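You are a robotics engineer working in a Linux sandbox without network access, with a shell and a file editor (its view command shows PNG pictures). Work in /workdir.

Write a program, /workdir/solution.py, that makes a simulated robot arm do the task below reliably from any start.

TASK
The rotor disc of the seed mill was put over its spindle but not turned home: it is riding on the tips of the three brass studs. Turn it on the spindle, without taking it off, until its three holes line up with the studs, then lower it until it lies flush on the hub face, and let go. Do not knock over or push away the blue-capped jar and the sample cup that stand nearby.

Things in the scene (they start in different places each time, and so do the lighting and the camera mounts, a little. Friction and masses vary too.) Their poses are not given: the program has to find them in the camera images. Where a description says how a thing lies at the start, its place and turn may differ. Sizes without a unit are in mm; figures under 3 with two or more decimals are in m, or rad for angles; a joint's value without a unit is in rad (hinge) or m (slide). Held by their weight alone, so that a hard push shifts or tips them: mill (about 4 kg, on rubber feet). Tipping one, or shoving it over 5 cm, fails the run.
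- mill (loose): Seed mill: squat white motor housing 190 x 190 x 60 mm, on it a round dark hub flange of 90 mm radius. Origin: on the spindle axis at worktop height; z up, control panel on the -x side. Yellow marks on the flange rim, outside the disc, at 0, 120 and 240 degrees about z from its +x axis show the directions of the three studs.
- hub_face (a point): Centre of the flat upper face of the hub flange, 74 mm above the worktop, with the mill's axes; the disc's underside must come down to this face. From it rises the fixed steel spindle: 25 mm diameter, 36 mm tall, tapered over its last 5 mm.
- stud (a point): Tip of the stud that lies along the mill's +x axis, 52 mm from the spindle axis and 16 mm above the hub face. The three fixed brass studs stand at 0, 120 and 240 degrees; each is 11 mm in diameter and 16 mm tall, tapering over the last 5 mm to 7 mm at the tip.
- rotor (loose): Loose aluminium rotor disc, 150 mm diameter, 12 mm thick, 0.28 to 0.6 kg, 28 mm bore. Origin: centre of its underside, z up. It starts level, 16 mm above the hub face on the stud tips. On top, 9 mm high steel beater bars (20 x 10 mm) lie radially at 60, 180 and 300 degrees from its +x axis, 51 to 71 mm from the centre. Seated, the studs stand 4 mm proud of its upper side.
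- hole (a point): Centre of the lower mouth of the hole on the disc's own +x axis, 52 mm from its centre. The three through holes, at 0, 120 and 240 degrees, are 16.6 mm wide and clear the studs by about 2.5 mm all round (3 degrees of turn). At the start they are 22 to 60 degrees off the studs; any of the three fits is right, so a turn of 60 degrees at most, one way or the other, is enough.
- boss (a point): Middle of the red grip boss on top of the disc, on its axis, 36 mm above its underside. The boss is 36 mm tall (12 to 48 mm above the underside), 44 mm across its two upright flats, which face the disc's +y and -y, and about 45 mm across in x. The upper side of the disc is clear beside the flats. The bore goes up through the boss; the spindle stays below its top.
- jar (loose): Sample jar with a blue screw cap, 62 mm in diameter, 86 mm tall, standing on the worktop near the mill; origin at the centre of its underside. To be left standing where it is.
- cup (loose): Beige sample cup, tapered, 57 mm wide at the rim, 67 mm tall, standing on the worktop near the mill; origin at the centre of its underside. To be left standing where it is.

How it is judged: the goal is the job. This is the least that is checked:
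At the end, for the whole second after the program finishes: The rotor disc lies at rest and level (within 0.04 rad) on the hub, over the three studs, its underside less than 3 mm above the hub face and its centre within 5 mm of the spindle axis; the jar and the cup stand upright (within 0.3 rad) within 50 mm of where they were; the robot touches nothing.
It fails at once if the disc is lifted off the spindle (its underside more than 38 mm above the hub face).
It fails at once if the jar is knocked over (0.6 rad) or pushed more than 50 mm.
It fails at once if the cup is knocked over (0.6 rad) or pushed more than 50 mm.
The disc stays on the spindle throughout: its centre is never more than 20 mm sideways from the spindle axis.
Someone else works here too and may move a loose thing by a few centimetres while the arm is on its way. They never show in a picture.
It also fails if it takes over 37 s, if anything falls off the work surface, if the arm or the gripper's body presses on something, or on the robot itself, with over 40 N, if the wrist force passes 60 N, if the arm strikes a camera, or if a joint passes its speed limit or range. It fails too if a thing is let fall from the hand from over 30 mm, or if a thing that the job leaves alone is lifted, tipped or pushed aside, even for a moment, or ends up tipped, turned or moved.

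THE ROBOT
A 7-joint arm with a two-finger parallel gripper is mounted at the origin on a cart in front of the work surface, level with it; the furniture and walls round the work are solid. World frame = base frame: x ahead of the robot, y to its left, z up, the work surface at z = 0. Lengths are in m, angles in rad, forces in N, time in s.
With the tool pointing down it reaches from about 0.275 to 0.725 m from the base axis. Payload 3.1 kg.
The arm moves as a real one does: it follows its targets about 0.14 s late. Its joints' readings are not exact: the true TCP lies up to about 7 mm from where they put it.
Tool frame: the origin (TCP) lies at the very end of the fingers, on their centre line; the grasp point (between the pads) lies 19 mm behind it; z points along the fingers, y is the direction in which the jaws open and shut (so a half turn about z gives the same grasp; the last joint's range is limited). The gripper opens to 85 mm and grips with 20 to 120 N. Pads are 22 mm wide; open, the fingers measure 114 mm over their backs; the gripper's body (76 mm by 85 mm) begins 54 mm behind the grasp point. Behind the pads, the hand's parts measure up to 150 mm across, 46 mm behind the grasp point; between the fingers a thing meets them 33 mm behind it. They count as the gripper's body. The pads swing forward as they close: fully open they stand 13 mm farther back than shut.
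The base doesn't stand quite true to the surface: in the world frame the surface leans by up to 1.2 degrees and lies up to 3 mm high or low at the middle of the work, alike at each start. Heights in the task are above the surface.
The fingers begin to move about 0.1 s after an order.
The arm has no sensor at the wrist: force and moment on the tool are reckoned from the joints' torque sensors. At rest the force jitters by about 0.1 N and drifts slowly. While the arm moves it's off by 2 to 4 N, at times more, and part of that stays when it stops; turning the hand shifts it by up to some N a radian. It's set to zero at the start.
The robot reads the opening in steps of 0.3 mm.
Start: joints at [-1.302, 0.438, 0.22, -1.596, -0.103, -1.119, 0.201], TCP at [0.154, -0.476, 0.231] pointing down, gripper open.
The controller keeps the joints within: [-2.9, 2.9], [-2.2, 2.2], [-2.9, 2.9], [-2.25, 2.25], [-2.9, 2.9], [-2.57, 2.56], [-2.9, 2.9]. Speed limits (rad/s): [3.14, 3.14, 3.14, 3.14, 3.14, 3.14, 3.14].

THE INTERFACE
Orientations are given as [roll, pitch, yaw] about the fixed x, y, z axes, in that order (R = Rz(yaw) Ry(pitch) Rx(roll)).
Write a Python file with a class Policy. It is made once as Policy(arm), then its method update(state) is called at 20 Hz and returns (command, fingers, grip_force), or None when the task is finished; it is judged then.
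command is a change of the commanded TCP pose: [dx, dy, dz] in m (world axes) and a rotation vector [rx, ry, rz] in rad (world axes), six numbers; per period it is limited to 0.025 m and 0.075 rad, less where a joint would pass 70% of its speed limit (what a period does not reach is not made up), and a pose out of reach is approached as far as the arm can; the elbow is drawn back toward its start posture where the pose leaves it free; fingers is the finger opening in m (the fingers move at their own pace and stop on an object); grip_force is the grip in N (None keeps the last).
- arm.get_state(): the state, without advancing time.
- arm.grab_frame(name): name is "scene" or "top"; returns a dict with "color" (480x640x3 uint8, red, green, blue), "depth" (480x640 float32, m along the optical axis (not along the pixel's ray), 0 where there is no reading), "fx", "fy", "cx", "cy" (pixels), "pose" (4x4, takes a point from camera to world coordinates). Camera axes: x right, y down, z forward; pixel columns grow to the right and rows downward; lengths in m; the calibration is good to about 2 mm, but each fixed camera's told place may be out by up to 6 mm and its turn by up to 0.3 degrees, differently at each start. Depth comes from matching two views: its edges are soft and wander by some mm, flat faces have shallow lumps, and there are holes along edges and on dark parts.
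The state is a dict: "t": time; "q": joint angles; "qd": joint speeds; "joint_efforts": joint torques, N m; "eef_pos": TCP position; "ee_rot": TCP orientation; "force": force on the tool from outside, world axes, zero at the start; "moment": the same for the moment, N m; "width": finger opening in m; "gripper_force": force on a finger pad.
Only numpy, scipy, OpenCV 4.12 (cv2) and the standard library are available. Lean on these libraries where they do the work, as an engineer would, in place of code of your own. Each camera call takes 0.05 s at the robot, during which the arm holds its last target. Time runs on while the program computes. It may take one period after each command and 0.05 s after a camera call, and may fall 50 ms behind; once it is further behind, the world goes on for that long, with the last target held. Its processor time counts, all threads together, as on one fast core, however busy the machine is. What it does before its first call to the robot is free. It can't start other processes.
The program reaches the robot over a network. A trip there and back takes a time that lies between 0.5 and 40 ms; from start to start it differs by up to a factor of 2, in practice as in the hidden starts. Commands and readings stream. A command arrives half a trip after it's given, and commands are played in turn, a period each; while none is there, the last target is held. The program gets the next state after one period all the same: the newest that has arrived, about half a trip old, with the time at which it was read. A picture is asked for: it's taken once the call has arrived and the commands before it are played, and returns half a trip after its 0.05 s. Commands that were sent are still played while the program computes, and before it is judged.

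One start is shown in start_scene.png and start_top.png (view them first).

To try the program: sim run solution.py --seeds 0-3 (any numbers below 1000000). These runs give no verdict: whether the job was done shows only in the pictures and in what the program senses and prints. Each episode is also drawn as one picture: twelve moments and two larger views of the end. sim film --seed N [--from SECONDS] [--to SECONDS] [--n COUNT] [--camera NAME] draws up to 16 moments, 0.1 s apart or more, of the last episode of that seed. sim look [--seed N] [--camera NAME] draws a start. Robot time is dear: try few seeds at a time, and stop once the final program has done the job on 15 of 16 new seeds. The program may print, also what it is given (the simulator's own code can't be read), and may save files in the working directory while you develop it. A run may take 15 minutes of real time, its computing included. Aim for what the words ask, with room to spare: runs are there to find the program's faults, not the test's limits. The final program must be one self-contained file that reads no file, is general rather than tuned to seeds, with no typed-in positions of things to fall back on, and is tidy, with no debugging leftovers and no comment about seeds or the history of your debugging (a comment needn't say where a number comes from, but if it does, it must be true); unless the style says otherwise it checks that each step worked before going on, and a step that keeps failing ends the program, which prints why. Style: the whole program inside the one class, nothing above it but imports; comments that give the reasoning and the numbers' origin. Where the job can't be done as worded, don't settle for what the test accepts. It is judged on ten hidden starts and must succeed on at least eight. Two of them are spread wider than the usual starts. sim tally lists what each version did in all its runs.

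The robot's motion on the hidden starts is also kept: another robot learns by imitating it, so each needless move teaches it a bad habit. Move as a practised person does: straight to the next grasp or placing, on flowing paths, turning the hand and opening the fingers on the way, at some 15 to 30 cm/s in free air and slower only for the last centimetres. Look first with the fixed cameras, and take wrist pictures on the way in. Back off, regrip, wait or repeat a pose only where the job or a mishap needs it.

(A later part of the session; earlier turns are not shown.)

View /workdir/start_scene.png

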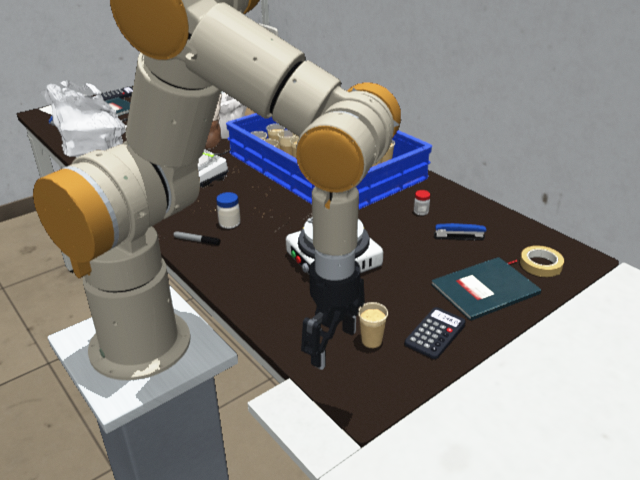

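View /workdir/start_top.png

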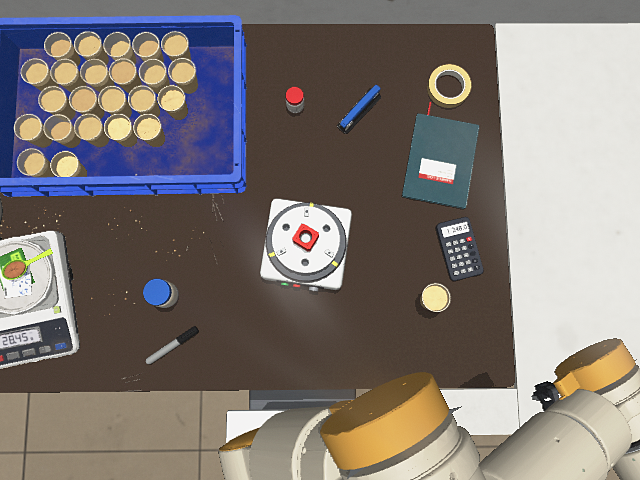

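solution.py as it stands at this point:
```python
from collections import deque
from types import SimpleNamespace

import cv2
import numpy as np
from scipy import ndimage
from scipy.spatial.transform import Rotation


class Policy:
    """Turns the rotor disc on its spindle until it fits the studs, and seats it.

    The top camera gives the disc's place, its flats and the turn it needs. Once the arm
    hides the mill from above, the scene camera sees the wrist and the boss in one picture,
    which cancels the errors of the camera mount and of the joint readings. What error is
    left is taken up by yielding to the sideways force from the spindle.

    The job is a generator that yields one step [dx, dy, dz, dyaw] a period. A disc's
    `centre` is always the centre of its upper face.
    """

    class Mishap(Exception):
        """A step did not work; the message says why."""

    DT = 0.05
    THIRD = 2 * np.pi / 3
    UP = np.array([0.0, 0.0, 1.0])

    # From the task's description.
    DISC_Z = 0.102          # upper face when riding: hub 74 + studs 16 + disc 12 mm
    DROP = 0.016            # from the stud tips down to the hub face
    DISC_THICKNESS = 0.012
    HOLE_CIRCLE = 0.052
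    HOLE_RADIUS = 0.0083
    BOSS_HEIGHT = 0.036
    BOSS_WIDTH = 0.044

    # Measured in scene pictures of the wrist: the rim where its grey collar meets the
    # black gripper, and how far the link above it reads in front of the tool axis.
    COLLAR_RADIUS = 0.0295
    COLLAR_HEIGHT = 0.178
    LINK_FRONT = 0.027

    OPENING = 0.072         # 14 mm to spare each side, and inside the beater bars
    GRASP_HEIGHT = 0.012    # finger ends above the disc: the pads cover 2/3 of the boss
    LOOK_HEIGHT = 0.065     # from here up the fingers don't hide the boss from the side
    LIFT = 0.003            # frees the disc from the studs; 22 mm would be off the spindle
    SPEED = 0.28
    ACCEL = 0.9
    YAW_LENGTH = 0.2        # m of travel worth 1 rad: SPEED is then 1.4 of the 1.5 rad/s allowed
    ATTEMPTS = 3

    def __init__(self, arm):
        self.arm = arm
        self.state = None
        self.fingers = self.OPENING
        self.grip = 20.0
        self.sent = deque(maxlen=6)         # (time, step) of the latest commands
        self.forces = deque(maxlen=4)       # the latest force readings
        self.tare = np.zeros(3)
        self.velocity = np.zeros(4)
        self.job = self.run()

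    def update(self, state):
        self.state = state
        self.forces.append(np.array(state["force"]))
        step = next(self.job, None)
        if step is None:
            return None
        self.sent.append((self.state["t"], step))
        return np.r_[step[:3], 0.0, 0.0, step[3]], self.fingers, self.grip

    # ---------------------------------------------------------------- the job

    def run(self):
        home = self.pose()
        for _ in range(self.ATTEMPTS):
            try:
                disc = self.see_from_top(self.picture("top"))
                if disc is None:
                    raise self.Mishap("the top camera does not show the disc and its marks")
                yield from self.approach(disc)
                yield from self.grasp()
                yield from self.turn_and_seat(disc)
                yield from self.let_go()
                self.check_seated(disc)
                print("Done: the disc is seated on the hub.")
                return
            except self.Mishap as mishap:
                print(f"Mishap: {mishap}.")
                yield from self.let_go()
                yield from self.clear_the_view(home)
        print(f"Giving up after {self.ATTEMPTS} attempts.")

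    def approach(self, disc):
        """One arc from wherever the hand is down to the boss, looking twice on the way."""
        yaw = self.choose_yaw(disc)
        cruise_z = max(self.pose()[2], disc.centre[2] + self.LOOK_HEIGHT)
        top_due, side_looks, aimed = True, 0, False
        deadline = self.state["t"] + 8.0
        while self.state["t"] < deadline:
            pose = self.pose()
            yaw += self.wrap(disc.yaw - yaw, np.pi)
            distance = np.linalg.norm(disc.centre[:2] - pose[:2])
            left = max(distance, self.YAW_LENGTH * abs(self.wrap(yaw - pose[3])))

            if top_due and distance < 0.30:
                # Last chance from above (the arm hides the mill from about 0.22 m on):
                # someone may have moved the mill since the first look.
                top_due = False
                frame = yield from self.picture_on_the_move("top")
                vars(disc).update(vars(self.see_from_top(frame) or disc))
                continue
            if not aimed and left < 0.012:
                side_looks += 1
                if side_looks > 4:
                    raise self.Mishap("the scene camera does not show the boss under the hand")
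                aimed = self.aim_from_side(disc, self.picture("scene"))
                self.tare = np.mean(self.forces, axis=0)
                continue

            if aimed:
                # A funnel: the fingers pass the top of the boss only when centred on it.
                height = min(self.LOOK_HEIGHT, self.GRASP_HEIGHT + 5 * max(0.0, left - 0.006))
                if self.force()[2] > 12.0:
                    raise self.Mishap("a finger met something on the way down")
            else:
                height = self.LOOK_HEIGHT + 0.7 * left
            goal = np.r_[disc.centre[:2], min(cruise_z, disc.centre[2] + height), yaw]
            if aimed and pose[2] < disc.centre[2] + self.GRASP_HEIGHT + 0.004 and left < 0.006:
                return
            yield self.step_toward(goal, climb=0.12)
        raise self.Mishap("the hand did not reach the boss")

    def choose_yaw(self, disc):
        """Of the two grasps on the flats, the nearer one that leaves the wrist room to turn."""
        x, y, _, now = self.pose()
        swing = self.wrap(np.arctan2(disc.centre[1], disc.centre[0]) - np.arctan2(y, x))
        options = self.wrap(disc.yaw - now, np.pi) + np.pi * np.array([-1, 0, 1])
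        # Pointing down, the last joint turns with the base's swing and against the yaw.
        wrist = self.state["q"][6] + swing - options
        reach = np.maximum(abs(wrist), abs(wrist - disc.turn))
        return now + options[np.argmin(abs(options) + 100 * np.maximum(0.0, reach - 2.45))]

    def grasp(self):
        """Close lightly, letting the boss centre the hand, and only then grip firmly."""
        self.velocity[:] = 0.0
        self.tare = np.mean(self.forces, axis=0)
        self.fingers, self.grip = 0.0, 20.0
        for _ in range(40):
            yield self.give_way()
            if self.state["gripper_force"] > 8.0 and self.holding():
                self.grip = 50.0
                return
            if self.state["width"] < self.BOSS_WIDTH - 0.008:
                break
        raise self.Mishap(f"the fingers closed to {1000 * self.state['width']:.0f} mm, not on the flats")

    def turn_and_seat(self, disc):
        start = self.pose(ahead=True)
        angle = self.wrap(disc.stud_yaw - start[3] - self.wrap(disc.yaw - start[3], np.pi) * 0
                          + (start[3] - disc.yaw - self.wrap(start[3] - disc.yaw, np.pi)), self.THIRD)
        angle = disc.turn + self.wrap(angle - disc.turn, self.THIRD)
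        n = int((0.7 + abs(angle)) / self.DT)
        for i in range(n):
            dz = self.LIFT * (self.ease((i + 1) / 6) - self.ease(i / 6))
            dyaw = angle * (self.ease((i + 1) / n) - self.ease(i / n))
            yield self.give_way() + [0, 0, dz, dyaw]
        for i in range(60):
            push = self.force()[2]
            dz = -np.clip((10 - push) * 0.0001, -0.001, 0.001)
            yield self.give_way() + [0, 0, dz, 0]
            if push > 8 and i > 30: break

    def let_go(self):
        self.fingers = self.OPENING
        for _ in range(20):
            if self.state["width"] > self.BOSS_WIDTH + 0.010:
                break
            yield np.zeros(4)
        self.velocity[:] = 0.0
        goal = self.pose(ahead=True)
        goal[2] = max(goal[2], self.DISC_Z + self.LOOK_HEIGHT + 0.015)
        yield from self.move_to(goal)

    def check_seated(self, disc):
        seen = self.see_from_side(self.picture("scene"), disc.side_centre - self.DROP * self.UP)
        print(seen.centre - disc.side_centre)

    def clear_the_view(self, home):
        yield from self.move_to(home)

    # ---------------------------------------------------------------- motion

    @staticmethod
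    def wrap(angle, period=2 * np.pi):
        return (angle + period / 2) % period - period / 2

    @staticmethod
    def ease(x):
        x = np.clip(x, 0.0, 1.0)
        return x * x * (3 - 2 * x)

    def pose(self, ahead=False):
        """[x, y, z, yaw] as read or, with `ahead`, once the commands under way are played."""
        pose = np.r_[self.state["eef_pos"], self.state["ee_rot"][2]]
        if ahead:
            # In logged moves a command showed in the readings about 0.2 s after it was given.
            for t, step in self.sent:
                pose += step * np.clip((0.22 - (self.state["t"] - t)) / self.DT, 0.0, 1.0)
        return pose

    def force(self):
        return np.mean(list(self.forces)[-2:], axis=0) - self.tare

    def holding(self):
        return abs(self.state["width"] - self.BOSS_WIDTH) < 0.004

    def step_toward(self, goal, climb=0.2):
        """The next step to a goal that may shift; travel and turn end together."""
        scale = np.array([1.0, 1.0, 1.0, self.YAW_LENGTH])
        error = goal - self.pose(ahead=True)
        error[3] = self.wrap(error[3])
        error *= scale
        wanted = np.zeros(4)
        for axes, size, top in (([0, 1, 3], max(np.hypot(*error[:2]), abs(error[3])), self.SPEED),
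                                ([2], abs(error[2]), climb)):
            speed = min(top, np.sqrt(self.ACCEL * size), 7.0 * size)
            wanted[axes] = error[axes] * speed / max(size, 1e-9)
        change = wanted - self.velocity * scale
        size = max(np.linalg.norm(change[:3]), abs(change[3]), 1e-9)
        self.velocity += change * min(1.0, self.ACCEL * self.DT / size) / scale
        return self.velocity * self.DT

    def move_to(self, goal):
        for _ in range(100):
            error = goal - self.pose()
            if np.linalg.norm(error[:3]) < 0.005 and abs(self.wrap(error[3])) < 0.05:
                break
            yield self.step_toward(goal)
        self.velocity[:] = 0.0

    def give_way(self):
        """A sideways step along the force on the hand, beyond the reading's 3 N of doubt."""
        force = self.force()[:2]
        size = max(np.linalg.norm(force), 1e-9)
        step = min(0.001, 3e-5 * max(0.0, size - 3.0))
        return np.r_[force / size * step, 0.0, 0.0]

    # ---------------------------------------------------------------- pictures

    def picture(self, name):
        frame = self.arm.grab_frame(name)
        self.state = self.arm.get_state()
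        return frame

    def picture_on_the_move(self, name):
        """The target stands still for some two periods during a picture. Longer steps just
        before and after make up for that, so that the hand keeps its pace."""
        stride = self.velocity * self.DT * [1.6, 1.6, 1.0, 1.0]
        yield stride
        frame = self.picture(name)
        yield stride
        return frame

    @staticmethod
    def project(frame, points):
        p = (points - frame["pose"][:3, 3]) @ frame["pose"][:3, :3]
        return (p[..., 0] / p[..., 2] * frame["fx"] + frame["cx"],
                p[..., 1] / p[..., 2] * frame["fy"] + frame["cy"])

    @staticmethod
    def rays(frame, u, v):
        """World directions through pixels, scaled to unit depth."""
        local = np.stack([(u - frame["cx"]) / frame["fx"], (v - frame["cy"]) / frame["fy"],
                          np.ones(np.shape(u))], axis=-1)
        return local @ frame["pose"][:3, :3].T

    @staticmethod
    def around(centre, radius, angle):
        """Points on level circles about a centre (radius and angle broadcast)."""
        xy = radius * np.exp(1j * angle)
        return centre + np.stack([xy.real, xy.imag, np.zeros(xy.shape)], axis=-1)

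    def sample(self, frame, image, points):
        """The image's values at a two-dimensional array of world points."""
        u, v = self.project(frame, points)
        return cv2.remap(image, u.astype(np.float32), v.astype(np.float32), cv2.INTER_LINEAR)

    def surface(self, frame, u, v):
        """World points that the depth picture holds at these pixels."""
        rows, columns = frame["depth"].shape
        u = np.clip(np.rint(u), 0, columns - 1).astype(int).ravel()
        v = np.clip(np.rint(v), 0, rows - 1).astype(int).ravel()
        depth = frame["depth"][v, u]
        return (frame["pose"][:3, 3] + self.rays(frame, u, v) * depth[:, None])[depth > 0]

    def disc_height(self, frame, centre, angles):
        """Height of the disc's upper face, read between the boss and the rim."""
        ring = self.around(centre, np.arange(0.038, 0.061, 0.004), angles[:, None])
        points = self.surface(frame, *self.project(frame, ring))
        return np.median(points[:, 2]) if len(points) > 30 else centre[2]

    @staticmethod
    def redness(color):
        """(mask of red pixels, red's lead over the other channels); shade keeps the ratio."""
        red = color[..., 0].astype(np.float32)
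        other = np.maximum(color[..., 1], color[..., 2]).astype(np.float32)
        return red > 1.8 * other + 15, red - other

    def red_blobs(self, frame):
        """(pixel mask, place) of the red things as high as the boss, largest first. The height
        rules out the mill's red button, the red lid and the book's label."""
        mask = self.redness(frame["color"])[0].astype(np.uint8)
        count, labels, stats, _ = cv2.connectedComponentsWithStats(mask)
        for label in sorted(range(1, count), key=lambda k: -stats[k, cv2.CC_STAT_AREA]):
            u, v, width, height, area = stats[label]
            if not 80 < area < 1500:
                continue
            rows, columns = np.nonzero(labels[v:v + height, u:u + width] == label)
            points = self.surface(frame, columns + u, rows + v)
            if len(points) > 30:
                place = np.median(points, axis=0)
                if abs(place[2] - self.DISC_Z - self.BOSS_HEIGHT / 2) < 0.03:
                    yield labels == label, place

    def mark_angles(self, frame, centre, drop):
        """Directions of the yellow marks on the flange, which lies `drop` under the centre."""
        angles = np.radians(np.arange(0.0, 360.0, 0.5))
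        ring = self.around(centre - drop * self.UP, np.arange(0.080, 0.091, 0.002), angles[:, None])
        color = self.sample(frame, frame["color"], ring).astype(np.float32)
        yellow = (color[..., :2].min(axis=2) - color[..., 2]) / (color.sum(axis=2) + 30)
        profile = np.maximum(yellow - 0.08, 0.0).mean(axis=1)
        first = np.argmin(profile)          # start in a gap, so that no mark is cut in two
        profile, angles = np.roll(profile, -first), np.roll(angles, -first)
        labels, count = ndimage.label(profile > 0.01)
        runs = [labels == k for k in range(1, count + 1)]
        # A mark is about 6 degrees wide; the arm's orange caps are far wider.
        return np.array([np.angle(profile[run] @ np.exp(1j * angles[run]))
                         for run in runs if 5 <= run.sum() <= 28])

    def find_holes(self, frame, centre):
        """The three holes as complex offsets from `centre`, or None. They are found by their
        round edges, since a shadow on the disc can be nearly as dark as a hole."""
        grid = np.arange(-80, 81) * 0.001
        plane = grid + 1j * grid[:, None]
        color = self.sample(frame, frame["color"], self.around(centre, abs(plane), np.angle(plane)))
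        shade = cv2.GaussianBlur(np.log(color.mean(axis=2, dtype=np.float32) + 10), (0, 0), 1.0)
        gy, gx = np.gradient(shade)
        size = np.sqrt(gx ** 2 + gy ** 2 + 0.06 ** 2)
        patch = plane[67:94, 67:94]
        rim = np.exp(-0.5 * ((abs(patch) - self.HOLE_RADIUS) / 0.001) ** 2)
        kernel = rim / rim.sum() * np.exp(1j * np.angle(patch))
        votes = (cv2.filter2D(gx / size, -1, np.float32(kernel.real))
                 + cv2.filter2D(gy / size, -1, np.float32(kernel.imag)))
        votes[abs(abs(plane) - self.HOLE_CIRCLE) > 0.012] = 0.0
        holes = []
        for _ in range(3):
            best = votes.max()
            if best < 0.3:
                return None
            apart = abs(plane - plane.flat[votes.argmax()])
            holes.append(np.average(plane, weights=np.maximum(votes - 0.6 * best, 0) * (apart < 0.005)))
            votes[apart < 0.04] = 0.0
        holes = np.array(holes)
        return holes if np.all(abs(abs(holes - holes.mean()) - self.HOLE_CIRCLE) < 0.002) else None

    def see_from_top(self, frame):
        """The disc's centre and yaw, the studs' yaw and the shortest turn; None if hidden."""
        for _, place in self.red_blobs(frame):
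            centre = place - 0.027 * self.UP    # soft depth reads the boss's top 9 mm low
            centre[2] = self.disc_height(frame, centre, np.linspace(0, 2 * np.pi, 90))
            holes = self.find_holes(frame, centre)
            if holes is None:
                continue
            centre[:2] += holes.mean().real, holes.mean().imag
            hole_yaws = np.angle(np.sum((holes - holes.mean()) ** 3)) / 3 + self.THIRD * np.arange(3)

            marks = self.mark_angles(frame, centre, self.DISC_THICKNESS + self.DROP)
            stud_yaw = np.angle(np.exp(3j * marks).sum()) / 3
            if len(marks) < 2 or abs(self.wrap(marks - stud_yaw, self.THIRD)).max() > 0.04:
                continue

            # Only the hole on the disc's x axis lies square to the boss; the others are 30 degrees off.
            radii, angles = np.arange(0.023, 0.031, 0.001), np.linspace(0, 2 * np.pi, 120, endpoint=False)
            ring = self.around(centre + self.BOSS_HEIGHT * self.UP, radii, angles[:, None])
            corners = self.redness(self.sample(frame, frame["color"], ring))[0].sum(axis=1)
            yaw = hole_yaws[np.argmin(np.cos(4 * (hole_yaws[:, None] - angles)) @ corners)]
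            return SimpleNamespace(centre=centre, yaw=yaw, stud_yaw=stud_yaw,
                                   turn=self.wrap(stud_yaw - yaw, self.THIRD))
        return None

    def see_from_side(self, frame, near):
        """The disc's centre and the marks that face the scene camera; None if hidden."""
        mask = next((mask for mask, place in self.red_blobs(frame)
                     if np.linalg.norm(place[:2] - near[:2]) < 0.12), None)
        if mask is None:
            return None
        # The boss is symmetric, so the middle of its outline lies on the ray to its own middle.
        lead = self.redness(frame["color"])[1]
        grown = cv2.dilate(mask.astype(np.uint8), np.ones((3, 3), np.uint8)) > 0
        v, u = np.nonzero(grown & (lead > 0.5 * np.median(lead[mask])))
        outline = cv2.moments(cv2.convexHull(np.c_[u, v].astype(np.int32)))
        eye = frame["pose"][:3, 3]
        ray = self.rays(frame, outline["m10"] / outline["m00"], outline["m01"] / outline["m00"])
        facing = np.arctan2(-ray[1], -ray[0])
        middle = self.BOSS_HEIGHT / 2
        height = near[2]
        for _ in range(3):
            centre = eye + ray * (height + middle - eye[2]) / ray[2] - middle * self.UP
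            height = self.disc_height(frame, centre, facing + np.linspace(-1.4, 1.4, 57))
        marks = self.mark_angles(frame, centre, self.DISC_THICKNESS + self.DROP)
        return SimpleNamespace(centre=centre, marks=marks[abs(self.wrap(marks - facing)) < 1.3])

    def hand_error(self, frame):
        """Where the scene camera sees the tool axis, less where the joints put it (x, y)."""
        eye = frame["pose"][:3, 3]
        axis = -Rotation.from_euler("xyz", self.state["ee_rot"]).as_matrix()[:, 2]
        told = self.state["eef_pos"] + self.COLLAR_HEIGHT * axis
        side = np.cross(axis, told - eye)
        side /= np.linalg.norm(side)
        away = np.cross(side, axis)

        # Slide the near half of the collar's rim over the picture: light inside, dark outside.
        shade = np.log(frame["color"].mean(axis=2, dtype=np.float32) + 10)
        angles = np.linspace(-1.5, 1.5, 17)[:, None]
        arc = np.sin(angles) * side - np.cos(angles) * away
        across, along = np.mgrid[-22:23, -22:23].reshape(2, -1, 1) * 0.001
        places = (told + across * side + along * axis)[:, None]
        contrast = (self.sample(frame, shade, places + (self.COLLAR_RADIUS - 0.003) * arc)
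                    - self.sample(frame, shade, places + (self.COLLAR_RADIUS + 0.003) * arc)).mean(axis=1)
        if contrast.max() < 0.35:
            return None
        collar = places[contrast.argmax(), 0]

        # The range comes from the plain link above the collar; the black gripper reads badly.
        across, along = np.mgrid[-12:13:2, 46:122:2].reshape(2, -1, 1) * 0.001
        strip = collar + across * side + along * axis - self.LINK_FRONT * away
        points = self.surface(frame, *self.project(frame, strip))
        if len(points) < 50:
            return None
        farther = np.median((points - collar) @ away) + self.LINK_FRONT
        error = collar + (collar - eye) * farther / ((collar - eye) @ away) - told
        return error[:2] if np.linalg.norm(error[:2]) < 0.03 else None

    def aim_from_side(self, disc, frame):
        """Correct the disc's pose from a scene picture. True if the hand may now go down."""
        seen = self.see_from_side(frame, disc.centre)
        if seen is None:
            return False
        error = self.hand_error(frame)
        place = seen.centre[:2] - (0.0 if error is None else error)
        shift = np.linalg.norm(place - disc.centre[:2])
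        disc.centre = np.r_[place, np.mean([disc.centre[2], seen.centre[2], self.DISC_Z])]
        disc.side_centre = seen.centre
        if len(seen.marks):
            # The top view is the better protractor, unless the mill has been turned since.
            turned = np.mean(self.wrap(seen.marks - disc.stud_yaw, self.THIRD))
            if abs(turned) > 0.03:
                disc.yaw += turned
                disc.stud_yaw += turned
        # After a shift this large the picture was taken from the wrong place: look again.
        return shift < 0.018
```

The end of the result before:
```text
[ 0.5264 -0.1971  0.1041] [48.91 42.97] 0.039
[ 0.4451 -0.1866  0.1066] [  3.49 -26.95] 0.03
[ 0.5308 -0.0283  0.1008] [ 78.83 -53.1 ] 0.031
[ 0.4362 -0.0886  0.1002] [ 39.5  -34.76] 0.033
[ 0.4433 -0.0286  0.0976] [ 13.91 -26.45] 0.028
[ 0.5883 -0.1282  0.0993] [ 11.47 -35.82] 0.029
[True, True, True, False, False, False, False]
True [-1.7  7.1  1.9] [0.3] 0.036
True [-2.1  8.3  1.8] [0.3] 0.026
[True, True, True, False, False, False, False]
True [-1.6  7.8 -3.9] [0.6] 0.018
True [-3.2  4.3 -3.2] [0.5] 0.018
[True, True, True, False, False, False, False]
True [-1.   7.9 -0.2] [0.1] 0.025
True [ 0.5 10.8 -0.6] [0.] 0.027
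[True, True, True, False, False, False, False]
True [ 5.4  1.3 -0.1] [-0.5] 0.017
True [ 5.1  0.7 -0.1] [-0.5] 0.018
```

```bash
cd /workdir; python3 - <<'E'
s=open('solution.py').read()
a=s.index("        angle = self.wrap(disc.stud_yaw - start[3]");b=s.index("        n = int((0.7")
s=s[:a]+"        angle = disc.turn - self.wrap(start[3] - disc.yaw, np.pi)\n"+s[b:]
open('solution.py','w').write(s)
E
cat > show.py <<'E'
import pickle,sys,numpy as np
np.set_printoptions(suppress=True,linewidth=200,formatter={'float':lambda x:'%6.1f'%x})
L,F,d=pickle.load(open(sys.argv[1],'rb'));t0=float(sys.argv[2]) if len(sys.argv)>2 else 0
c=d['centre'];pp=None
for ph,s,r,tare in L:
    v=0 if pp is None else np.linalg.norm(s['eef_pos']-pp['eef_pos'])/max(s['t']-pp['t'],1e-3);pp=s
    if s['t']<t0:continue
    print('%-12s %.2f'%(ph[:12],s['t']),(s['eef_pos']-c)*1e3,'v%3d y%6.1f'%(v*1e3,np.degrees(s['ee_rot'][2])),'F',s['force']-tare,'Mz%5.2f w%5.1f g%3d'%(s['moment'][2],s['width']*1e3,s['gripper_force']),r and r[0][:3]*1e3)
E
python3 dev.py; sim run devsol.py --seeds 0-1; for f in $(ls logs/*|head -1); do python3 show.py $f; done
```

```text
seed 0: ran (8.92 s)
  peaks (forces smoothed over 0.04 s; joint_speed as a share of its limit): {'wrist_N': 52.94, 'joint_speed': 0.42}
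  printed:
     top t=0.07 (array([ 0.5264, -0.1971,  0.1041]), array([ 48.9, -28.1,  43. ])) cpu 0.016
     top t=1.23 (array([ 0.5266, -0.1972,  0.1032]), array([ 48.9, -28.1,  43. ])) cpu 0.014
     side t=2.27 True shift [-0.5  7.2  1.2] turned 0.0 hand [-3.2 -9.1] at [ -1.  -8. 100.] cpu 0.018
    [ 0.00069919 -0.00014128 -0.01579793]
    Done: the disc is seated on the hub.
     log /workdir/logs/1799215074_5260.pkl
seed 1: ran (9.54 s)
  peaks (forces smoothed over 0.04 s; joint_speed as a share of its limit): {'wrist_N': 51.46, 'joint_speed': 0.22}
  printed:
     top t=0.07 (array([ 0.5308, -0.0283,  0.1008]), array([ 78.8,  25.7, -53.1])) cpu 0.017
     top t=1.60 (array([ 0.5307, -0.0283,  0.1015]), array([ 78.8,  25.7, -53.1])) cpu 0.011
     side t=2.69 True shift [11.5  7.  -1.6] turned 0.0 hand [5.7 0.7] at [-13.  -8.  96.] cpu 0.026
    [-0.00212385 -0.00071631 -0.01424471]
    Done: the disc is seated on the hub.
     log /workdir/logs/1799215075_5421.pkl
seed 0 drawn, picture: /workdir/pics/film_12_0.png
seed 1 drawn, picture: /workdir/pics/film_12_1.png
2 run
approach     0.00 [-372.5 -282.7  125.0] v  0 y -72.0 F [   0.0    0.0    0.0] Mz-0.00 w 85.3 g  0 [   1.8    1.3    0.0]
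approach     0.12 [-372.6 -282.7  125.0] v  0 y -72.0 F [   0.2   -0.3   -0.1] Mz-0.01 w 85.3 g  0 [   3.6    2.7   -0.0]
approach     0.17 [-372.6 -282.7  125.0] v  1 y -72.0 F [   0.0   -0.2    0.1] Mz-0.01 w 85.3 g  0 [   5.4    4.0   -0.0]
approach     0.23 [-372.7 -282.7  125.1] v  1 y -72.1 F [  -0.2   -0.6   -0.6] Mz-0.03 w 85.0 g  0 [   7.2    5.3   -0.0]
approach     0.28 [-372.3 -282.6  125.4] v 11 y -72.6 F [  -1.3   -1.7   -0.2] Mz-0.07 w 78.8 g  0 [   9.0    6.7   -0.1]
approach     0.33 [-369.7 -281.7  126.2] v 55 y -73.1 F [  -1.9   -3.4    0.3] Mz-0.12 w 72.7 g  0 [  10.8    8.0   -0.3]
approach     0.38 [-365.4 -279.2  126.8] v100 y -73.9 F [  -2.1   -1.7    0.2] Mz-0.05 w 72.1 g  0 [  11.2    8.4   -0.5]
approach     0.42 [-359.3 -274.9  126.9] v149 y -74.9 F [  -1.9   -1.7   -0.7] Mz-0.03 w 72.1 g  0 [  11.2    8.4   -0.4]
approach     0.47 [-351.2 -268.8  126.7] v201 y -76.2 F [  -1.7   -1.1   -3.1] Mz-0.03 w 72.1 g  0 [  11.2    8.4   -0.2]
approach     0.53 [-341.4 -261.7  126.5] v243 y -77.7 F [  -1.7   -1.0   -1.5] Mz-0.03 w 72.1 g  0 [  11.2    8.4   -0.1]
approach     0.57 [-330.5 -253.8  126.3] v269 y -79.2 F [  -0.7    1.0   -3.2] Mz 0.05 w 72.1 g  0 [  11.2    8.4   -0.1]
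approach     0.62 [-319.2 -245.5  126.0] v280 y -80.8 F [   0.0   -1.2   -0.7] Mz-0.05 w 72.1 g  0 [  11.2    8.4   -0.2]
approach     0.68 [-307.8 -237.2  125.9] v282 y -82.5 F [  -1.1    0.2   -1.5] Mz 0.00 w 72.1 g  0 [  11.2    8.4   -0.1]
approach     0.72 [-296.5 -228.8  125.8] v281 y -84.2 F [   0.3    0.8   -1.8] Mz 0.06 w 72.1 g  0 [  11.2    8.4   -0.1]
approach     0.78 [-285.2 -220.5  125.7] v280 y -85.9 F [  -1.4    0.9   -1.1] Mz 0.03 w 72.1 g  0 [  11.2    8.4   -0.1]
approach     0.82 [-273.9 -212.2  125.6] v279 y -87.7 F [   0.3    0.5    0.3] Mz 0.04 w 72.1 g  0 [  11.2    8.4   -0.1]
approach     0.88 [-262.7 -203.8  125.4] v279 y -89.4 F [   0.1   -0.0    0.2] Mz-0.00 w 72.1 g  0 [  11.2    8.4   -0.0]
approach     0.93 [-251.5 -195.5  125.3] v279 y -91.2 F [   1.2   -0.6   -1.4] Mz-0.01 w 72.1 g  0 [  11.2    8.4   -0.0]
approach     0.97 [-240.3 -187.1  125.3] v279 y -93.0 F [   1.1    0.2   -0.8] Mz 0.04 w 72.1 g  0 [  11.2    8.4   -0.0]
approach/pic 1.02 [-229.3 -178.5  125.2] v278 y -94.7 F [   2.6    0.1   -0.8] Mz 0.05 w 72.1 g  0 [  17.9   13.4   -0.0]
approach/pic 1.07 [-218.6 -169.6  125.3] v278 y -96.5 F [   0.3   -1.2   -0.7] Mz-0.04 w 72.1 g  0 [  17.9   13.4   -0.0]
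approach     1.23 [-182.3 -143.6  126.7] v297 y-101.2 F [   5.0   -0.1   -0.8] Mz-0.01 w 72.1 g  0 [  11.2    8.4   -0.6]
approach     1.27 [-174.3 -137.6  126.8] v200 y-101.8 F [   4.0    0.3    1.4] Mz-0.03 w 72.1 g  0 [  11.2    8.4   -0.4]
approach     1.32 [-170.9 -134.4  126.8] v 94 y-103.4 F [  -2.6   -3.1    1.0] Mz-0.04 w 72.1 g  0 [  11.3    8.3   -0.3]
approach     1.38 [-162.6 -127.8  126.5] v211 y-104.9 F [  -1.6   -2.0   -2.0] Mz-0.03 w 72.1 g  0 [  11.3    8.3   -0.1]
approach     1.43 [-150.4 -119.1  126.3] v300 y-106.4 F [   1.7    0.9   -1.1] Mz 0.07 w 72.1 g  0 [  11.2    8.3   -0.1]
approach     1.48 [-138.5 -110.6  125.9] v291 y-108.0 F [   0.8   -0.9   -1.0] Mz-0.00 w 72.1 g  0 [  11.2    8.4   -0.1]
approach     1.52 [-127.0 -101.9  125.6] v288 y-109.8 F [   1.2   -1.0    0.4] Mz-0.01 w 72.1 g  0 [  11.2    8.4   -0.0]
approach     1.57 [-115.6  -93.5  125.3] v282 y-111.6 F [   0.2   -0.5   -0.3] Mz-0.02 w 72.1 g  0 [  11.2    8.3   -0.0]
approach     1.62 [-104.5  -85.3  125.2] v277 y-113.4 F [   2.4   -0.3   -0.9] Mz 0.08 w 72.1 g  0 [  11.0    8.2    0.0]
approach     1.68 [ -93.2  -77.0  125.0] v279 y-115.2 F [   1.1    0.3   -1.7] Mz 0.06 w 72.1 g  0 [  10.0    7.5    0.0]
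approach     1.73 [ -82.0  -68.6  124.9] v280 y-117.1 F [   1.1   -0.7   -1.9] Mz 0.01 w 72.1 g  0 [   9.1    6.8    0.0]
approach     1.77 [ -70.8  -60.3  124.9] v279 y-119.0 F [   2.3   -0.7   -2.0] Mz 0.05 w 72.1 g  0 [   8.1    6.1    0.0]
approach     1.82 [ -59.7  -52.1  124.8] v275 y-120.7 F [   3.3   -1.9   -0.3] Mz 0.05 w 72.1 g  0 [   7.5    5.6   -2.1]
approach     1.88 [ -49.2  -44.2  124.7] v262 y-122.4 F [   2.4   -0.5   -1.9] Mz 0.05 w 72.1 g  0 [   6.7    5.0   -4.1]
approach     1.93 [ -39.5  -37.0  124.7] v241 y-124.0 F [   3.8   -0.9   -2.0] Mz 0.07 w 72.1 g  0 [   5.3    3.9   -5.6]
approach     1.98 [ -30.6  -30.5  124.4] v219 y-125.4 F [   3.2    0.1   -0.6] Mz 0.12 w 72.1 g  0 [   3.5    2.7   -5.9]
approach     2.02 [ -22.3  -24.8  123.1] v202 y-126.8 F [   2.4    0.2   -1.9] Mz 0.08 w 72.1 g  0 [   1.6    1.4   -6.0]
approach     2.08 [ -15.2  -19.6  120.3] v185 y-128.0 F [   2.0   -1.8   -1.1] Mz-0.02 w 72.1 g  0 [   0.9    0.8   -6.0]
approach     2.12 [ -10.9  -14.7  115.7] v159 y-129.0 F [   1.0   -1.0   -2.7] Mz-0.01 w 72.1 g  0 [   1.1    0.4   -6.0]
approach     2.17 [  -7.4  -11.1  109.9] v152 y-129.7 F [   0.3    0.4   -0.3] Mz 0.05 w 72.1 g  0 [  -0.1    2.2   -6.0]
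approach     2.32 [   1.5   -7.2   95.1] v125 y-130.8 F [  -0.1   -0.4    1.2] Mz 0.01 w 72.1 g  0 [  -0.7    1.7   -6.0]
approach     2.37 [   1.4   -6.6   90.9] v 85 y-130.9 F [  -0.9   -1.3   -1.6] Mz-0.01 w 72.1 g  0 [  -0.2    0.9   -6.0]
approach     2.42 [   1.9   -6.5   88.4] v 50 y-131.1 F [  -1.2   -1.6    0.2] Mz-0.01 w 72.1 g  0 [  -0.3    0.6   -6.0]
approach     2.47 [   3.1   -5.8   85.2] v 70 y-131.2 F [   0.2   -1.3    1.7] Mz 0.02 w 72.1 g  0 [  -0.6    0.6   -6.0]
approach     2.52 [   3.0   -4.1   79.9] v110 y-131.2 F [   0.7   -1.9    0.7] Mz 0.03 w 72.1 g  0 [  -0.6    0.5   -6.0]
approach     2.57 [   2.1   -2.6   73.6] v130 y-131.2 F [   1.2   -1.3    1.4] Mz 0.08 w 72.1 g  0 [  -0.2    0.2   -6.0]
approach     2.62 [   1.1   -1.5   67.0] v134 y-131.1 F [   1.3   -0.9    1.1] Mz 0.09 w 72.1 g  0 [   0.1    0.0   -6.0]
approach     2.67 [   0.4   -0.7   60.6] v129 y-131.1 F [   0.7   -0.9    0.8] Mz 0.08 w 72.1 g  0 [   0.2   -0.1   -6.0]
approach     2.72 [  -0.1   -0.2   54.6] v120 y-131.1 F [  -0.1   -0.8   -0.0] Mz 0.03 w 72.1 g  0 [   0.1   -0.1   -6.0]
approach     2.77 [  -0.3    0.1   48.7] v118 y-131.1 F [   0.2   -0.9    0.5] Mz 0.03 w 72.1 g  0 [   0.0   -0.0   -5.7]
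approach     2.82 [  -0.3    0.1   42.8] v119 y-131.1 F [  -0.1   -1.6    1.4] Mz 0.01 w 72.1 g  0 [  -0.0    0.0   -3.7]
approach     2.87 [  -0.1   -0.1   36.7] v121 y-131.1 F [  -0.6   -2.5    1.5] Mz-0.02 w 72.1 g  0 [  -0.0    0.1   -2.4]
approach     2.92 [  -0.0   -0.2   30.6] v122 y-131.1 F [   1.1   -1.1    1.2] Mz 0.07 w 72.1 g  0 [  -0.0    0.1   -1.5]
approach     2.97 [  -0.3   -0.2   24.8] v117 y-131.1 F [   1.3   -0.7    1.6] Mz 0.10 w 72.1 g  0 [   0.1    0.0   -1.0]
approach     3.02 [  -0.8   -0.0   19.9] v 96 y-131.1 F [   0.6   -1.0   -0.0] Mz 0.08 w 72.1 g  0 [   0.2   -0.0   -0.5]
approach     3.07 [  -1.0    0.0   16.7] v 65 y-131.1 F [   2.7   -0.6   -0.2] Mz 0.17 w 72.1 g  0 [   0.2   -0.0   -0.2]
grasp        3.12 [  -0.7   -0.0   14.7] v 38 y-131.1 F [   0.7    0.0   -0.5] Mz 0.15 w 72.1 g  0 [   0.0    0.0    0.0]
grasp        3.17 [  -0.3   -0.2   13.8] v 21 y-131.1 F [   0.4   -0.5   -0.7] Mz 0.13 w 72.1 g  0 [   0.0   -0.0    0.0]
grasp        3.22 [   0.0   -0.5   13.3] v 12 y-131.1 F [   0.4   -0.7    0.3] Mz 0.11 w 72.1 g  0 [   0.0   -0.0    0.0]
grasp        3.27 [   0.3   -0.7   13.1] v  8 y-131.1 F [   0.4   -0.7    0.7] Mz 0.11 w 71.5 g  0 [   0.0   -0.0    0.0]
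grasp        3.32 [   0.4   -0.9   13.1] v  3 y-131.1 F [   0.1   -0.7    0.4] Mz 0.10 w 65.0 g  0 [   0.0   -0.0    0.0]
grasp        3.37 [   0.3   -1.0   13.1] v  2 y-131.1 F [  -0.1   -1.1    0.7] Mz 0.09 w 57.9 g  0 [  -0.0   -0.0    0.0]
grasp        3.42 [   0.0   -1.0   13.0] v  6 y-131.1 F [   0.2    1.5    8.5] Mz 0.06 w 50.2 g  3 [   0.0    0.0    0.0]
turn_and_sea 3.47 [  -1.6    0.1   12.8] v 39 y-131.2 F [ -13.0   10.3   20.8] Mz-0.01 w 43.7 g 21 [  -0.1    0.1    0.2]
turn_and_sea 3.52 [  -1.6    0.2   12.9] v  2 y-131.1 F [ -14.6    7.0   28.5] Mz-0.07 w 43.1 g 48 [  -0.3    0.2    0.6]
turn_and_sea 3.57 [  -1.6    0.2   13.0] v  1 y-131.2 F [ -13.3    8.1   23.4] Mz-0.05 w 43.1 g 48 [  -0.3    0.2    0.7]
turn_and_sea 3.62 [  -1.6    0.2   12.9] v  1 y-131.1 F [ -14.1    6.2   24.4] Mz-0.15 w 43.1 g 48 [  -0.3    0.2    0.7]
turn_and_sea 3.67 [  -1.6    0.2   12.9] v  0 y-131.1 F [ -13.9    6.4   28.0] Mz-0.22 w 43.1 g 48 [  -0.3    0.2    0.6]
turn_and_sea 3.72 [  -1.5    0.4   12.9] v  2 y-130.7 F [ -13.6    4.3   30.2] Mz-0.35 w 43.1 g 49 [  -0.3    0.1    0.2]
turn_and_sea 3.77 [  -1.5    0.6   12.9] v  4 y-130.1 F [ -13.4    2.6   32.9] Mz-0.37 w 43.1 g 49 [  -0.3    0.1    0.0]
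turn_and_sea 3.82 [  -1.5    0.8   12.9] v  5 y-129.2 F [ -10.6    1.0   26.9] Mz-0.33 w 43.1 g 48 [  -0.3    0.0    0.0]
turn_and_sea 3.87 [  -1.6    1.2   13.0] v  7 y-128.1 F [  -9.2   -0.4   20.2] Mz-0.29 w 43.1 g 48 [  -0.2    0.0    0.0]
turn_and_sea 3.92 [  -1.7    1.6   13.0] v  8 y-126.9 F [  -6.9   -0.0   16.5] Mz-0.23 w 43.1 g 48 [  -0.2   -0.0    0.0]
turn_and_sea 3.97 [  -1.9    1.9   13.1] v  7 y-125.4 F [  -6.2   -0.4   14.6] Mz-0.24 w 43.1 g 48 [  -0.1   -0.0    0.0]
turn_and_sea 4.02 [  -2.2    2.1   13.1] v  6 y-123.8 F [  -5.3    1.1   14.1] Mz-0.17 w 43.1 g 48 [  -0.1    0.0    0.0]
turn_and_sea 4.07 [  -2.4    2.2   13.1] v  5 y-122.0 F [  -4.6    1.6   13.6] Mz-0.14 w 43.1 g 48 [  -0.1    0.0    0.0]
turn_and_sea 4.12 [  -2.5    2.3   13.1] v  3 y-120.1 F [  -4.2    0.7   13.7] Mz-0.14 w 43.1 g 49 [  -0.0    0.0    0.0]
turn_and_sea 4.17 [  -2.7    2.3   13.1] v  3 y-118.2 F [  -4.7    1.8   13.7] Mz-0.11 w 43.1 g 49 [  -0.0    0.0    0.0]
turn_and_sea 4.22 [  -2.8    2.3   13.1] v  2 y-116.1 F [  -3.6    1.8   13.6] Mz-0.08 w 43.1 g 49 [  -0.0    0.0    0.0]
turn_and_sea 4.27 [  -3.0    2.3   13.1] v  3 y-114.0 F [  -3.8    0.9   13.6] Mz-0.11 w 43.1 g 49 [  -0.0    0.0    0.0]
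turn_and_sea 4.32 [  -3.2    2.4   13.1] v  3 y-111.8 F [  -5.2    2.0   13.0] Mz-0.13 w 43.1 g 49 [  -0.0    0.0    0.0]
turn_and_sea 4.37 [  -3.3    2.4   13.2] v  3 y-109.6 F [  -7.0    0.8   12.5] Mz-0.24 w 43.1 g 49 [  -0.1    0.0    0.0]
turn_and_sea 4.42 [  -3.5    2.3   13.2] v  4 y-107.4 F [  -7.6    2.3   13.5] Mz-0.22 w 43.1 g 49 [  -0.1    0.0    0.0]
turn_and_sea 4.47 [  -3.7    2.4   13.2] v  4 y-105.3 F [  -7.2    2.0   15.5] Mz-0.24 w 43.1 g 49 [  -0.1    0.0    0.0]
turn_and_sea 4.52 [  -3.9    2.5   13.2] v  4 y-103.2 F [  -8.3    2.2   17.2] Mz-0.27 w 43.1 g 49 [  -0.1    0.0    0.0]
turn_and_sea 4.57 [  -4.1    2.6   13.2] v  3 y-101.1 F [  -8.2    2.7   17.2] Mz-0.26 w 43.1 g 49 [  -0.2    0.0    0.0]
turn_and_sea 4.62 [  -4.3    2.7   13.2] v  4 y -99.1 F [ -10.0    2.8   16.7] Mz-0.27 w 43.1 g 49 [  -0.2    0.1    0.0]
turn_and_sea 4.67 [  -4.5    2.7   13.1] v  4 y -97.2 F [  -9.6    2.5   14.0] Mz-0.25 w 43.1 g 49 [  -0.2    0.1    0.0]
turn_and_sea 4.72 [  -4.7    2.7   12.9] v  5 y -95.4 F [  -6.8    1.1    6.5] Mz-0.06 w 42.8 g 49 [  -0.2    0.0    0.0]
turn_and_sea 4.77 [  -5.0    3.0   12.2] v 16 y -93.8 F [  -5.7    0.1    1.6] Mz-0.03 w 42.8 g 50 [  -0.1    0.0    0.0]
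turn_and_sea 4.82 [  -5.4    3.5   11.4] v 18 y -92.3 F [  -4.9    0.6   -3.5] Mz-0.02 w 42.8 g 51 [  -0.1    0.0    0.0]
turn_and_sea 4.87 [  -5.7    3.7   11.2] v  9 y -91.1 F [  -5.1   -0.0   -3.5] Mz-0.05 w 42.8 g 51 [  -0.1    0.0    0.0]
turn_and_sea 4.92 [  -5.9    3.7   11.1] v  3 y -90.0 F [  -4.3    1.0   -3.5] Mz-0.01 w 42.8 g 51 [  -0.1    0.0   -1.0]
turn_and_sea 4.97 [  -6.0    3.8   11.1] v  2 y -89.2 F [  -5.3    1.0   -4.4] Mz-0.01 w 42.8 g 51 [  -0.1    0.0   -1.0]
turn_and_sea 5.02 [  -5.9    3.6   11.5] v  8 y -88.6 F [  -5.8    1.2   -4.8] Mz-0.01 w 42.8 g 51 [  -0.1    0.0   -1.0]
turn_and_sea 5.07 [  -5.7    3.2   12.1] v 15 y -88.3 F [  -6.4    0.6   -3.8] Mz-0.03 w 42.8 g 51 [  -0.1    0.0   -1.0]
turn_and_sea 5.12 [  -5.6    3.2   12.2] v  1 y -88.1 F [  -8.7    0.4   -2.7] Mz-0.05 w 42.8 g 51 [  -0.1    0.0   -1.0]
turn_and_sea 5.17 [  -5.6    3.1   12.0] v  5 y -87.9 F [ -10.0    0.5   -3.1] Mz-0.09 w 42.8 g 51 [  -0.2    0.0   -1.0]
turn_and_sea 5.22 [  -5.5    2.2   11.9] v 16 y -87.9 F [ -10.8    3.8   -2.5] Mz-0.10 w 42.8 g 51 [  -0.2    0.0   -1.0]
turn_and_sea 5.27 [  -5.7    1.7   11.9] v 10 y -88.0 F [ -11.2    8.2   -1.3] Mz-0.10 w 42.8 g 51 [  -0.3    0.1   -1.0]
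turn_and_sea 5.32 [  -5.7    1.5   11.7] v  4 y -88.1 F [ -11.6   10.9   -1.2] Mz-0.08 w 42.8 g 51 [  -0.3    0.2   -1.0]
turn_and_sea 5.37 [  -5.8    1.4   11.5] v  5 y -88.1 F [ -11.9   12.2   -0.1] Mz-0.06 w 42.8 g 51 [  -0.3    0.3   -1.0]
turn_and_sea 5.42 [  -5.9    1.4   11.2] v  7 y -88.1 F [ -12.4   12.0    0.2] Mz-0.06 w 42.8 g 51 [  -0.3    0.3   -1.0]
turn_and_sea 5.47 [  -5.9    1.4   10.3] v 16 y -88.1 F [ -11.8   11.7    0.2] Mz-0.05 w 42.8 g 51 [  -0.3    0.3   -1.0]
turn_and_sea 5.52 [  -6.0    1.4    9.3] v 19 y -88.1 F [ -10.9   10.4   -0.5] Mz-0.07 w 42.8 g 51 [  -0.3    0.3   -1.0]
turn_and_sea 5.57 [  -6.0    1.4    8.4] v 18 y -88.1 F [ -10.3    9.9   -0.7] Mz-0.05 w 42.8 g 51 [  -0.3    0.2   -1.0]
turn_and_sea 5.62 [  -6.1    1.5    7.5] v 18 y -88.1 F [ -10.2    9.5   -0.7] Mz-0.06 w 42.8 g 51 [  -0.2    0.2   -1.0]
turn_and_sea 5.67 [  -6.1    1.5    6.6] v 18 y -88.1 F [  -8.8    8.5   -0.9] Mz-0.04 w 42.8 g 51 [  -0.2    0.2   -1.0]
turn_and_sea 5.72 [  -6.1    1.6    5.7] v 17 y -88.1 F [  -8.0    7.6   -1.8] Mz-0.06 w 42.8 g 51 [  -0.2    0.2   -1.0]
turn_and_sea 5.77 [  -6.2    1.6    4.8] v 18 y -88.1 F [  -7.9    7.3   -1.5] Mz-0.03 w 42.8 g 51 [  -0.2    0.2   -1.0]
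turn_and_sea 5.82 [  -6.2    1.6    3.9] v 18 y -88.1 F [  -7.4    7.3   -1.8] Mz-0.01 w 42.8 g 51 [  -0.2    0.2   -1.0]
turn_and_sea 5.87 [  -6.2    1.7    2.9] v 18 y -88.1 F [  -6.5    6.9   -1.6] Mz 0.01 w 42.8 g 51 [  -0.1    0.1   -1.0]
turn_and_sea 5.92 [  -6.3    1.7    2.0] v 18 y -88.1 F [  -5.9    5.5   -2.0] Mz-0.04 w 42.8 g 51 [  -0.1    0.1   -1.0]
turn_and_sea 5.97 [  -6.3    1.7    1.1] v 18 y -88.1 F [  -5.7    4.9   -1.9] Mz-0.04 w 42.8 g 51 [  -0.1    0.1   -1.0]
turn_and_sea 6.02 [  -6.3    1.8    0.1] v 18 y -88.1 F [  -5.6    5.6   -2.5] Mz 0.00 w 42.8 g 51 [  -0.1    0.1   -1.0]
turn_and_sea 6.07 [  -6.3    1.8   -0.9] v 20 y -88.1 F [  -4.9    5.2   -2.3] Mz 0.03 w 42.8 g 51 [  -0.1    0.1   -1.0]
turn_and_sea 6.12 [  -6.4    1.9   -2.2] v 25 y -88.1 F [  -4.2    4.3   -3.7] Mz 0.03 w 42.8 g 51 [  -0.1    0.1   -1.0]
turn_and_sea 6.17 [  -6.4    1.9   -2.7] v 10 y -88.1 F [  -6.6    8.3   20.4] Mz 0.03 w 42.8 g 54 [  -0.1    0.1   -0.2]
turn_and_sea 6.22 [  -6.4    1.8   -2.8] v  1 y -88.1 F [  -9.9    9.2   36.8] Mz-0.05 w 42.8 g 56 [  -0.2    0.2    1.0]
turn_and_sea 6.27 [  -6.4    1.8   -2.9] v  1 y -88.1 F [ -11.5   11.1   44.7] Mz-0.08 w 42.8 g 57 [  -0.3    0.2    1.0]
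turn_and_sea 6.32 [  -6.3    1.8   -2.9] v  1 y -88.1 F [ -12.8   12.2   51.9] Mz-0.08 w 42.8 g 58 [  -0.3    0.3    1.0]
turn_and_sea 6.37 [  -6.4    1.8   -2.9] v  0 y -88.1 F [ -12.0   11.4   51.5] Mz-0.09 w 42.8 g 58 [  -0.3    0.3    1.0]
turn_and_sea 6.42 [  -6.4    1.8   -2.9] v  0 y -88.1 F [ -10.4    9.9   49.4] Mz-0.11 w 42.8 g 57 [  -0.3    0.3    1.0]
turn_and_sea 6.47 [  -6.4    1.8   -2.9] v  0 y -88.1 F [  -8.6    8.1   47.4] Mz-0.11 w 42.8 g 57 [  -0.2    0.2    1.0]
let_go       6.52 [  -6.4    1.8   -2.9] v  0 y -88.1 F [  -6.7    6.2   45.2] Mz-0.10 w 42.8 g 57 [   0.0    0.0    0.0]
let_go       6.57 [  -6.5    1.9   -2.9] v  0 y -88.1 F [  -4.9    4.2   43.0] Mz-0.11 w 42.8 g 57 [   0.0    0.0    0.0]
let_go       6.62 [  -6.5    1.9   -2.8] v  0 y -88.1 F [  -2.6    2.2   37.4] Mz-0.11 w 42.8 g 56 [   0.0    0.0    0.0]
let_go       6.67 [  -6.6    2.0   -2.9] v  3 y -88.0 F [   0.6   -1.0   12.7] Mz 0.06 w 43.4 g 28 [   0.0    0.0    0.0]
let_go       6.72 [  -9.6    4.1   -5.4] v 87 y -88.1 F [  -4.7    2.7   -2.1] Mz 0.07 w 49.9 g  0 [   0.0    0.0    0.0]
let_go/move_ 6.77 [  -9.1    4.7   -5.3] v 15 y -88.1 F [  -3.5    2.3   -1.7] Mz 0.04 w 57.3 g  0 [   0.0    0.0    2.3]
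let_go/move_ 6.82 [  -8.3    4.3   -3.9] v 34 y -88.1 F [  -3.8    1.8    0.8] Mz 0.04 w 64.7 g  0 [  -0.1    0.0    4.5]
let_go/move_ 6.87 [  -9.4    5.0   -5.0] v 34 y -88.0 F [  -4.9    3.5   -1.1] Mz 0.09 w 71.1 g  0 [   0.0   -0.0    6.7]
let_go/move_ 6.92 [ -10.5    5.6   -5.2] v 26 y -88.1 F [  -4.6    3.2   -0.4] Mz 0.08 w 72.1 g  0 [   0.4   -0.2    9.0]
let_go/move_ 6.97 [ -11.7    6.2   -4.0] v 35 y -88.0 F [  -4.1    2.2    0.0] Mz 0.04 w 72.1 g  0 [   0.8   -0.4   10.0]
let_go/move_ 7.02 [ -13.8    7.0   -1.7] v 65 y -88.0 F [  -5.0    2.7   -2.8] Mz 0.03 w 72.1 g  0 [   1.3   -0.6   10.0]
let_go/move_ 7.07 [ -14.4    6.5    4.2] v119 y -88.1 F [  -5.5    2.6   -1.8] Mz 0.03 w 72.1 g  0 [   1.0   -0.2    9.7]
let_go/move_ 7.12 [ -13.6    5.4   13.0] v177 y -88.1 F [  -4.8    2.7    0.4] Mz 0.07 w 72.1 g  0 [   0.4    0.2    8.4]
let_go/move_ 7.17 [ -11.8    5.5   22.8] v199 y -88.0 F [  -3.7    2.2    1.7] Mz 0.05 w 72.1 g  0 [  -0.1   -0.0    7.2]
let_go/move_ 7.22 [  -9.7    6.4   32.9] v206 y -87.9 F [  -3.0    3.9    0.1] Mz 0.11 w 72.1 g  0 [  -0.4   -0.5    5.4]
let_go/move_ 7.27 [  -7.9    6.8   42.7] v199 y -87.8 F [  -2.5    3.2    0.4] Mz 0.09 w 72.1 g  0 [  -0.5   -0.6    3.5]
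let_go/move_ 7.32 [  -6.9    6.6   51.6] v180 y -87.8 F [  -2.8    0.2    0.3] Mz-0.05 w 72.1 g  0 [  -0.5   -0.3    2.3]
let_go/move_ 7.37 [  -6.4    6.5   59.4] v156 y -87.8 F [  -3.4    1.3    1.0] Mz-0.01 w 72.1 g  0 [  -0.4   -0.1    1.4]
let_go/move_ 7.42 [  -6.5    6.3   65.8] v127 y -87.9 F [  -3.7    0.4    0.6] Mz-0.06 w 72.1 g  0 [  -0.4   -0.1    0.9]
let_go/move_ 7.47 [  -6.8    5.8   70.4] v 93 y -87.9 F [  -2.0    0.2   -0.1] Mz-0.04 w 72.1 g  0 [  -0.3   -0.1    0.4]
end          7.52 [  -7.4    5.3   73.4] v 61 y -88.0 F [  -1.7    1.5    0.6] Mz 0.04 w 72.1 g  0 None
```

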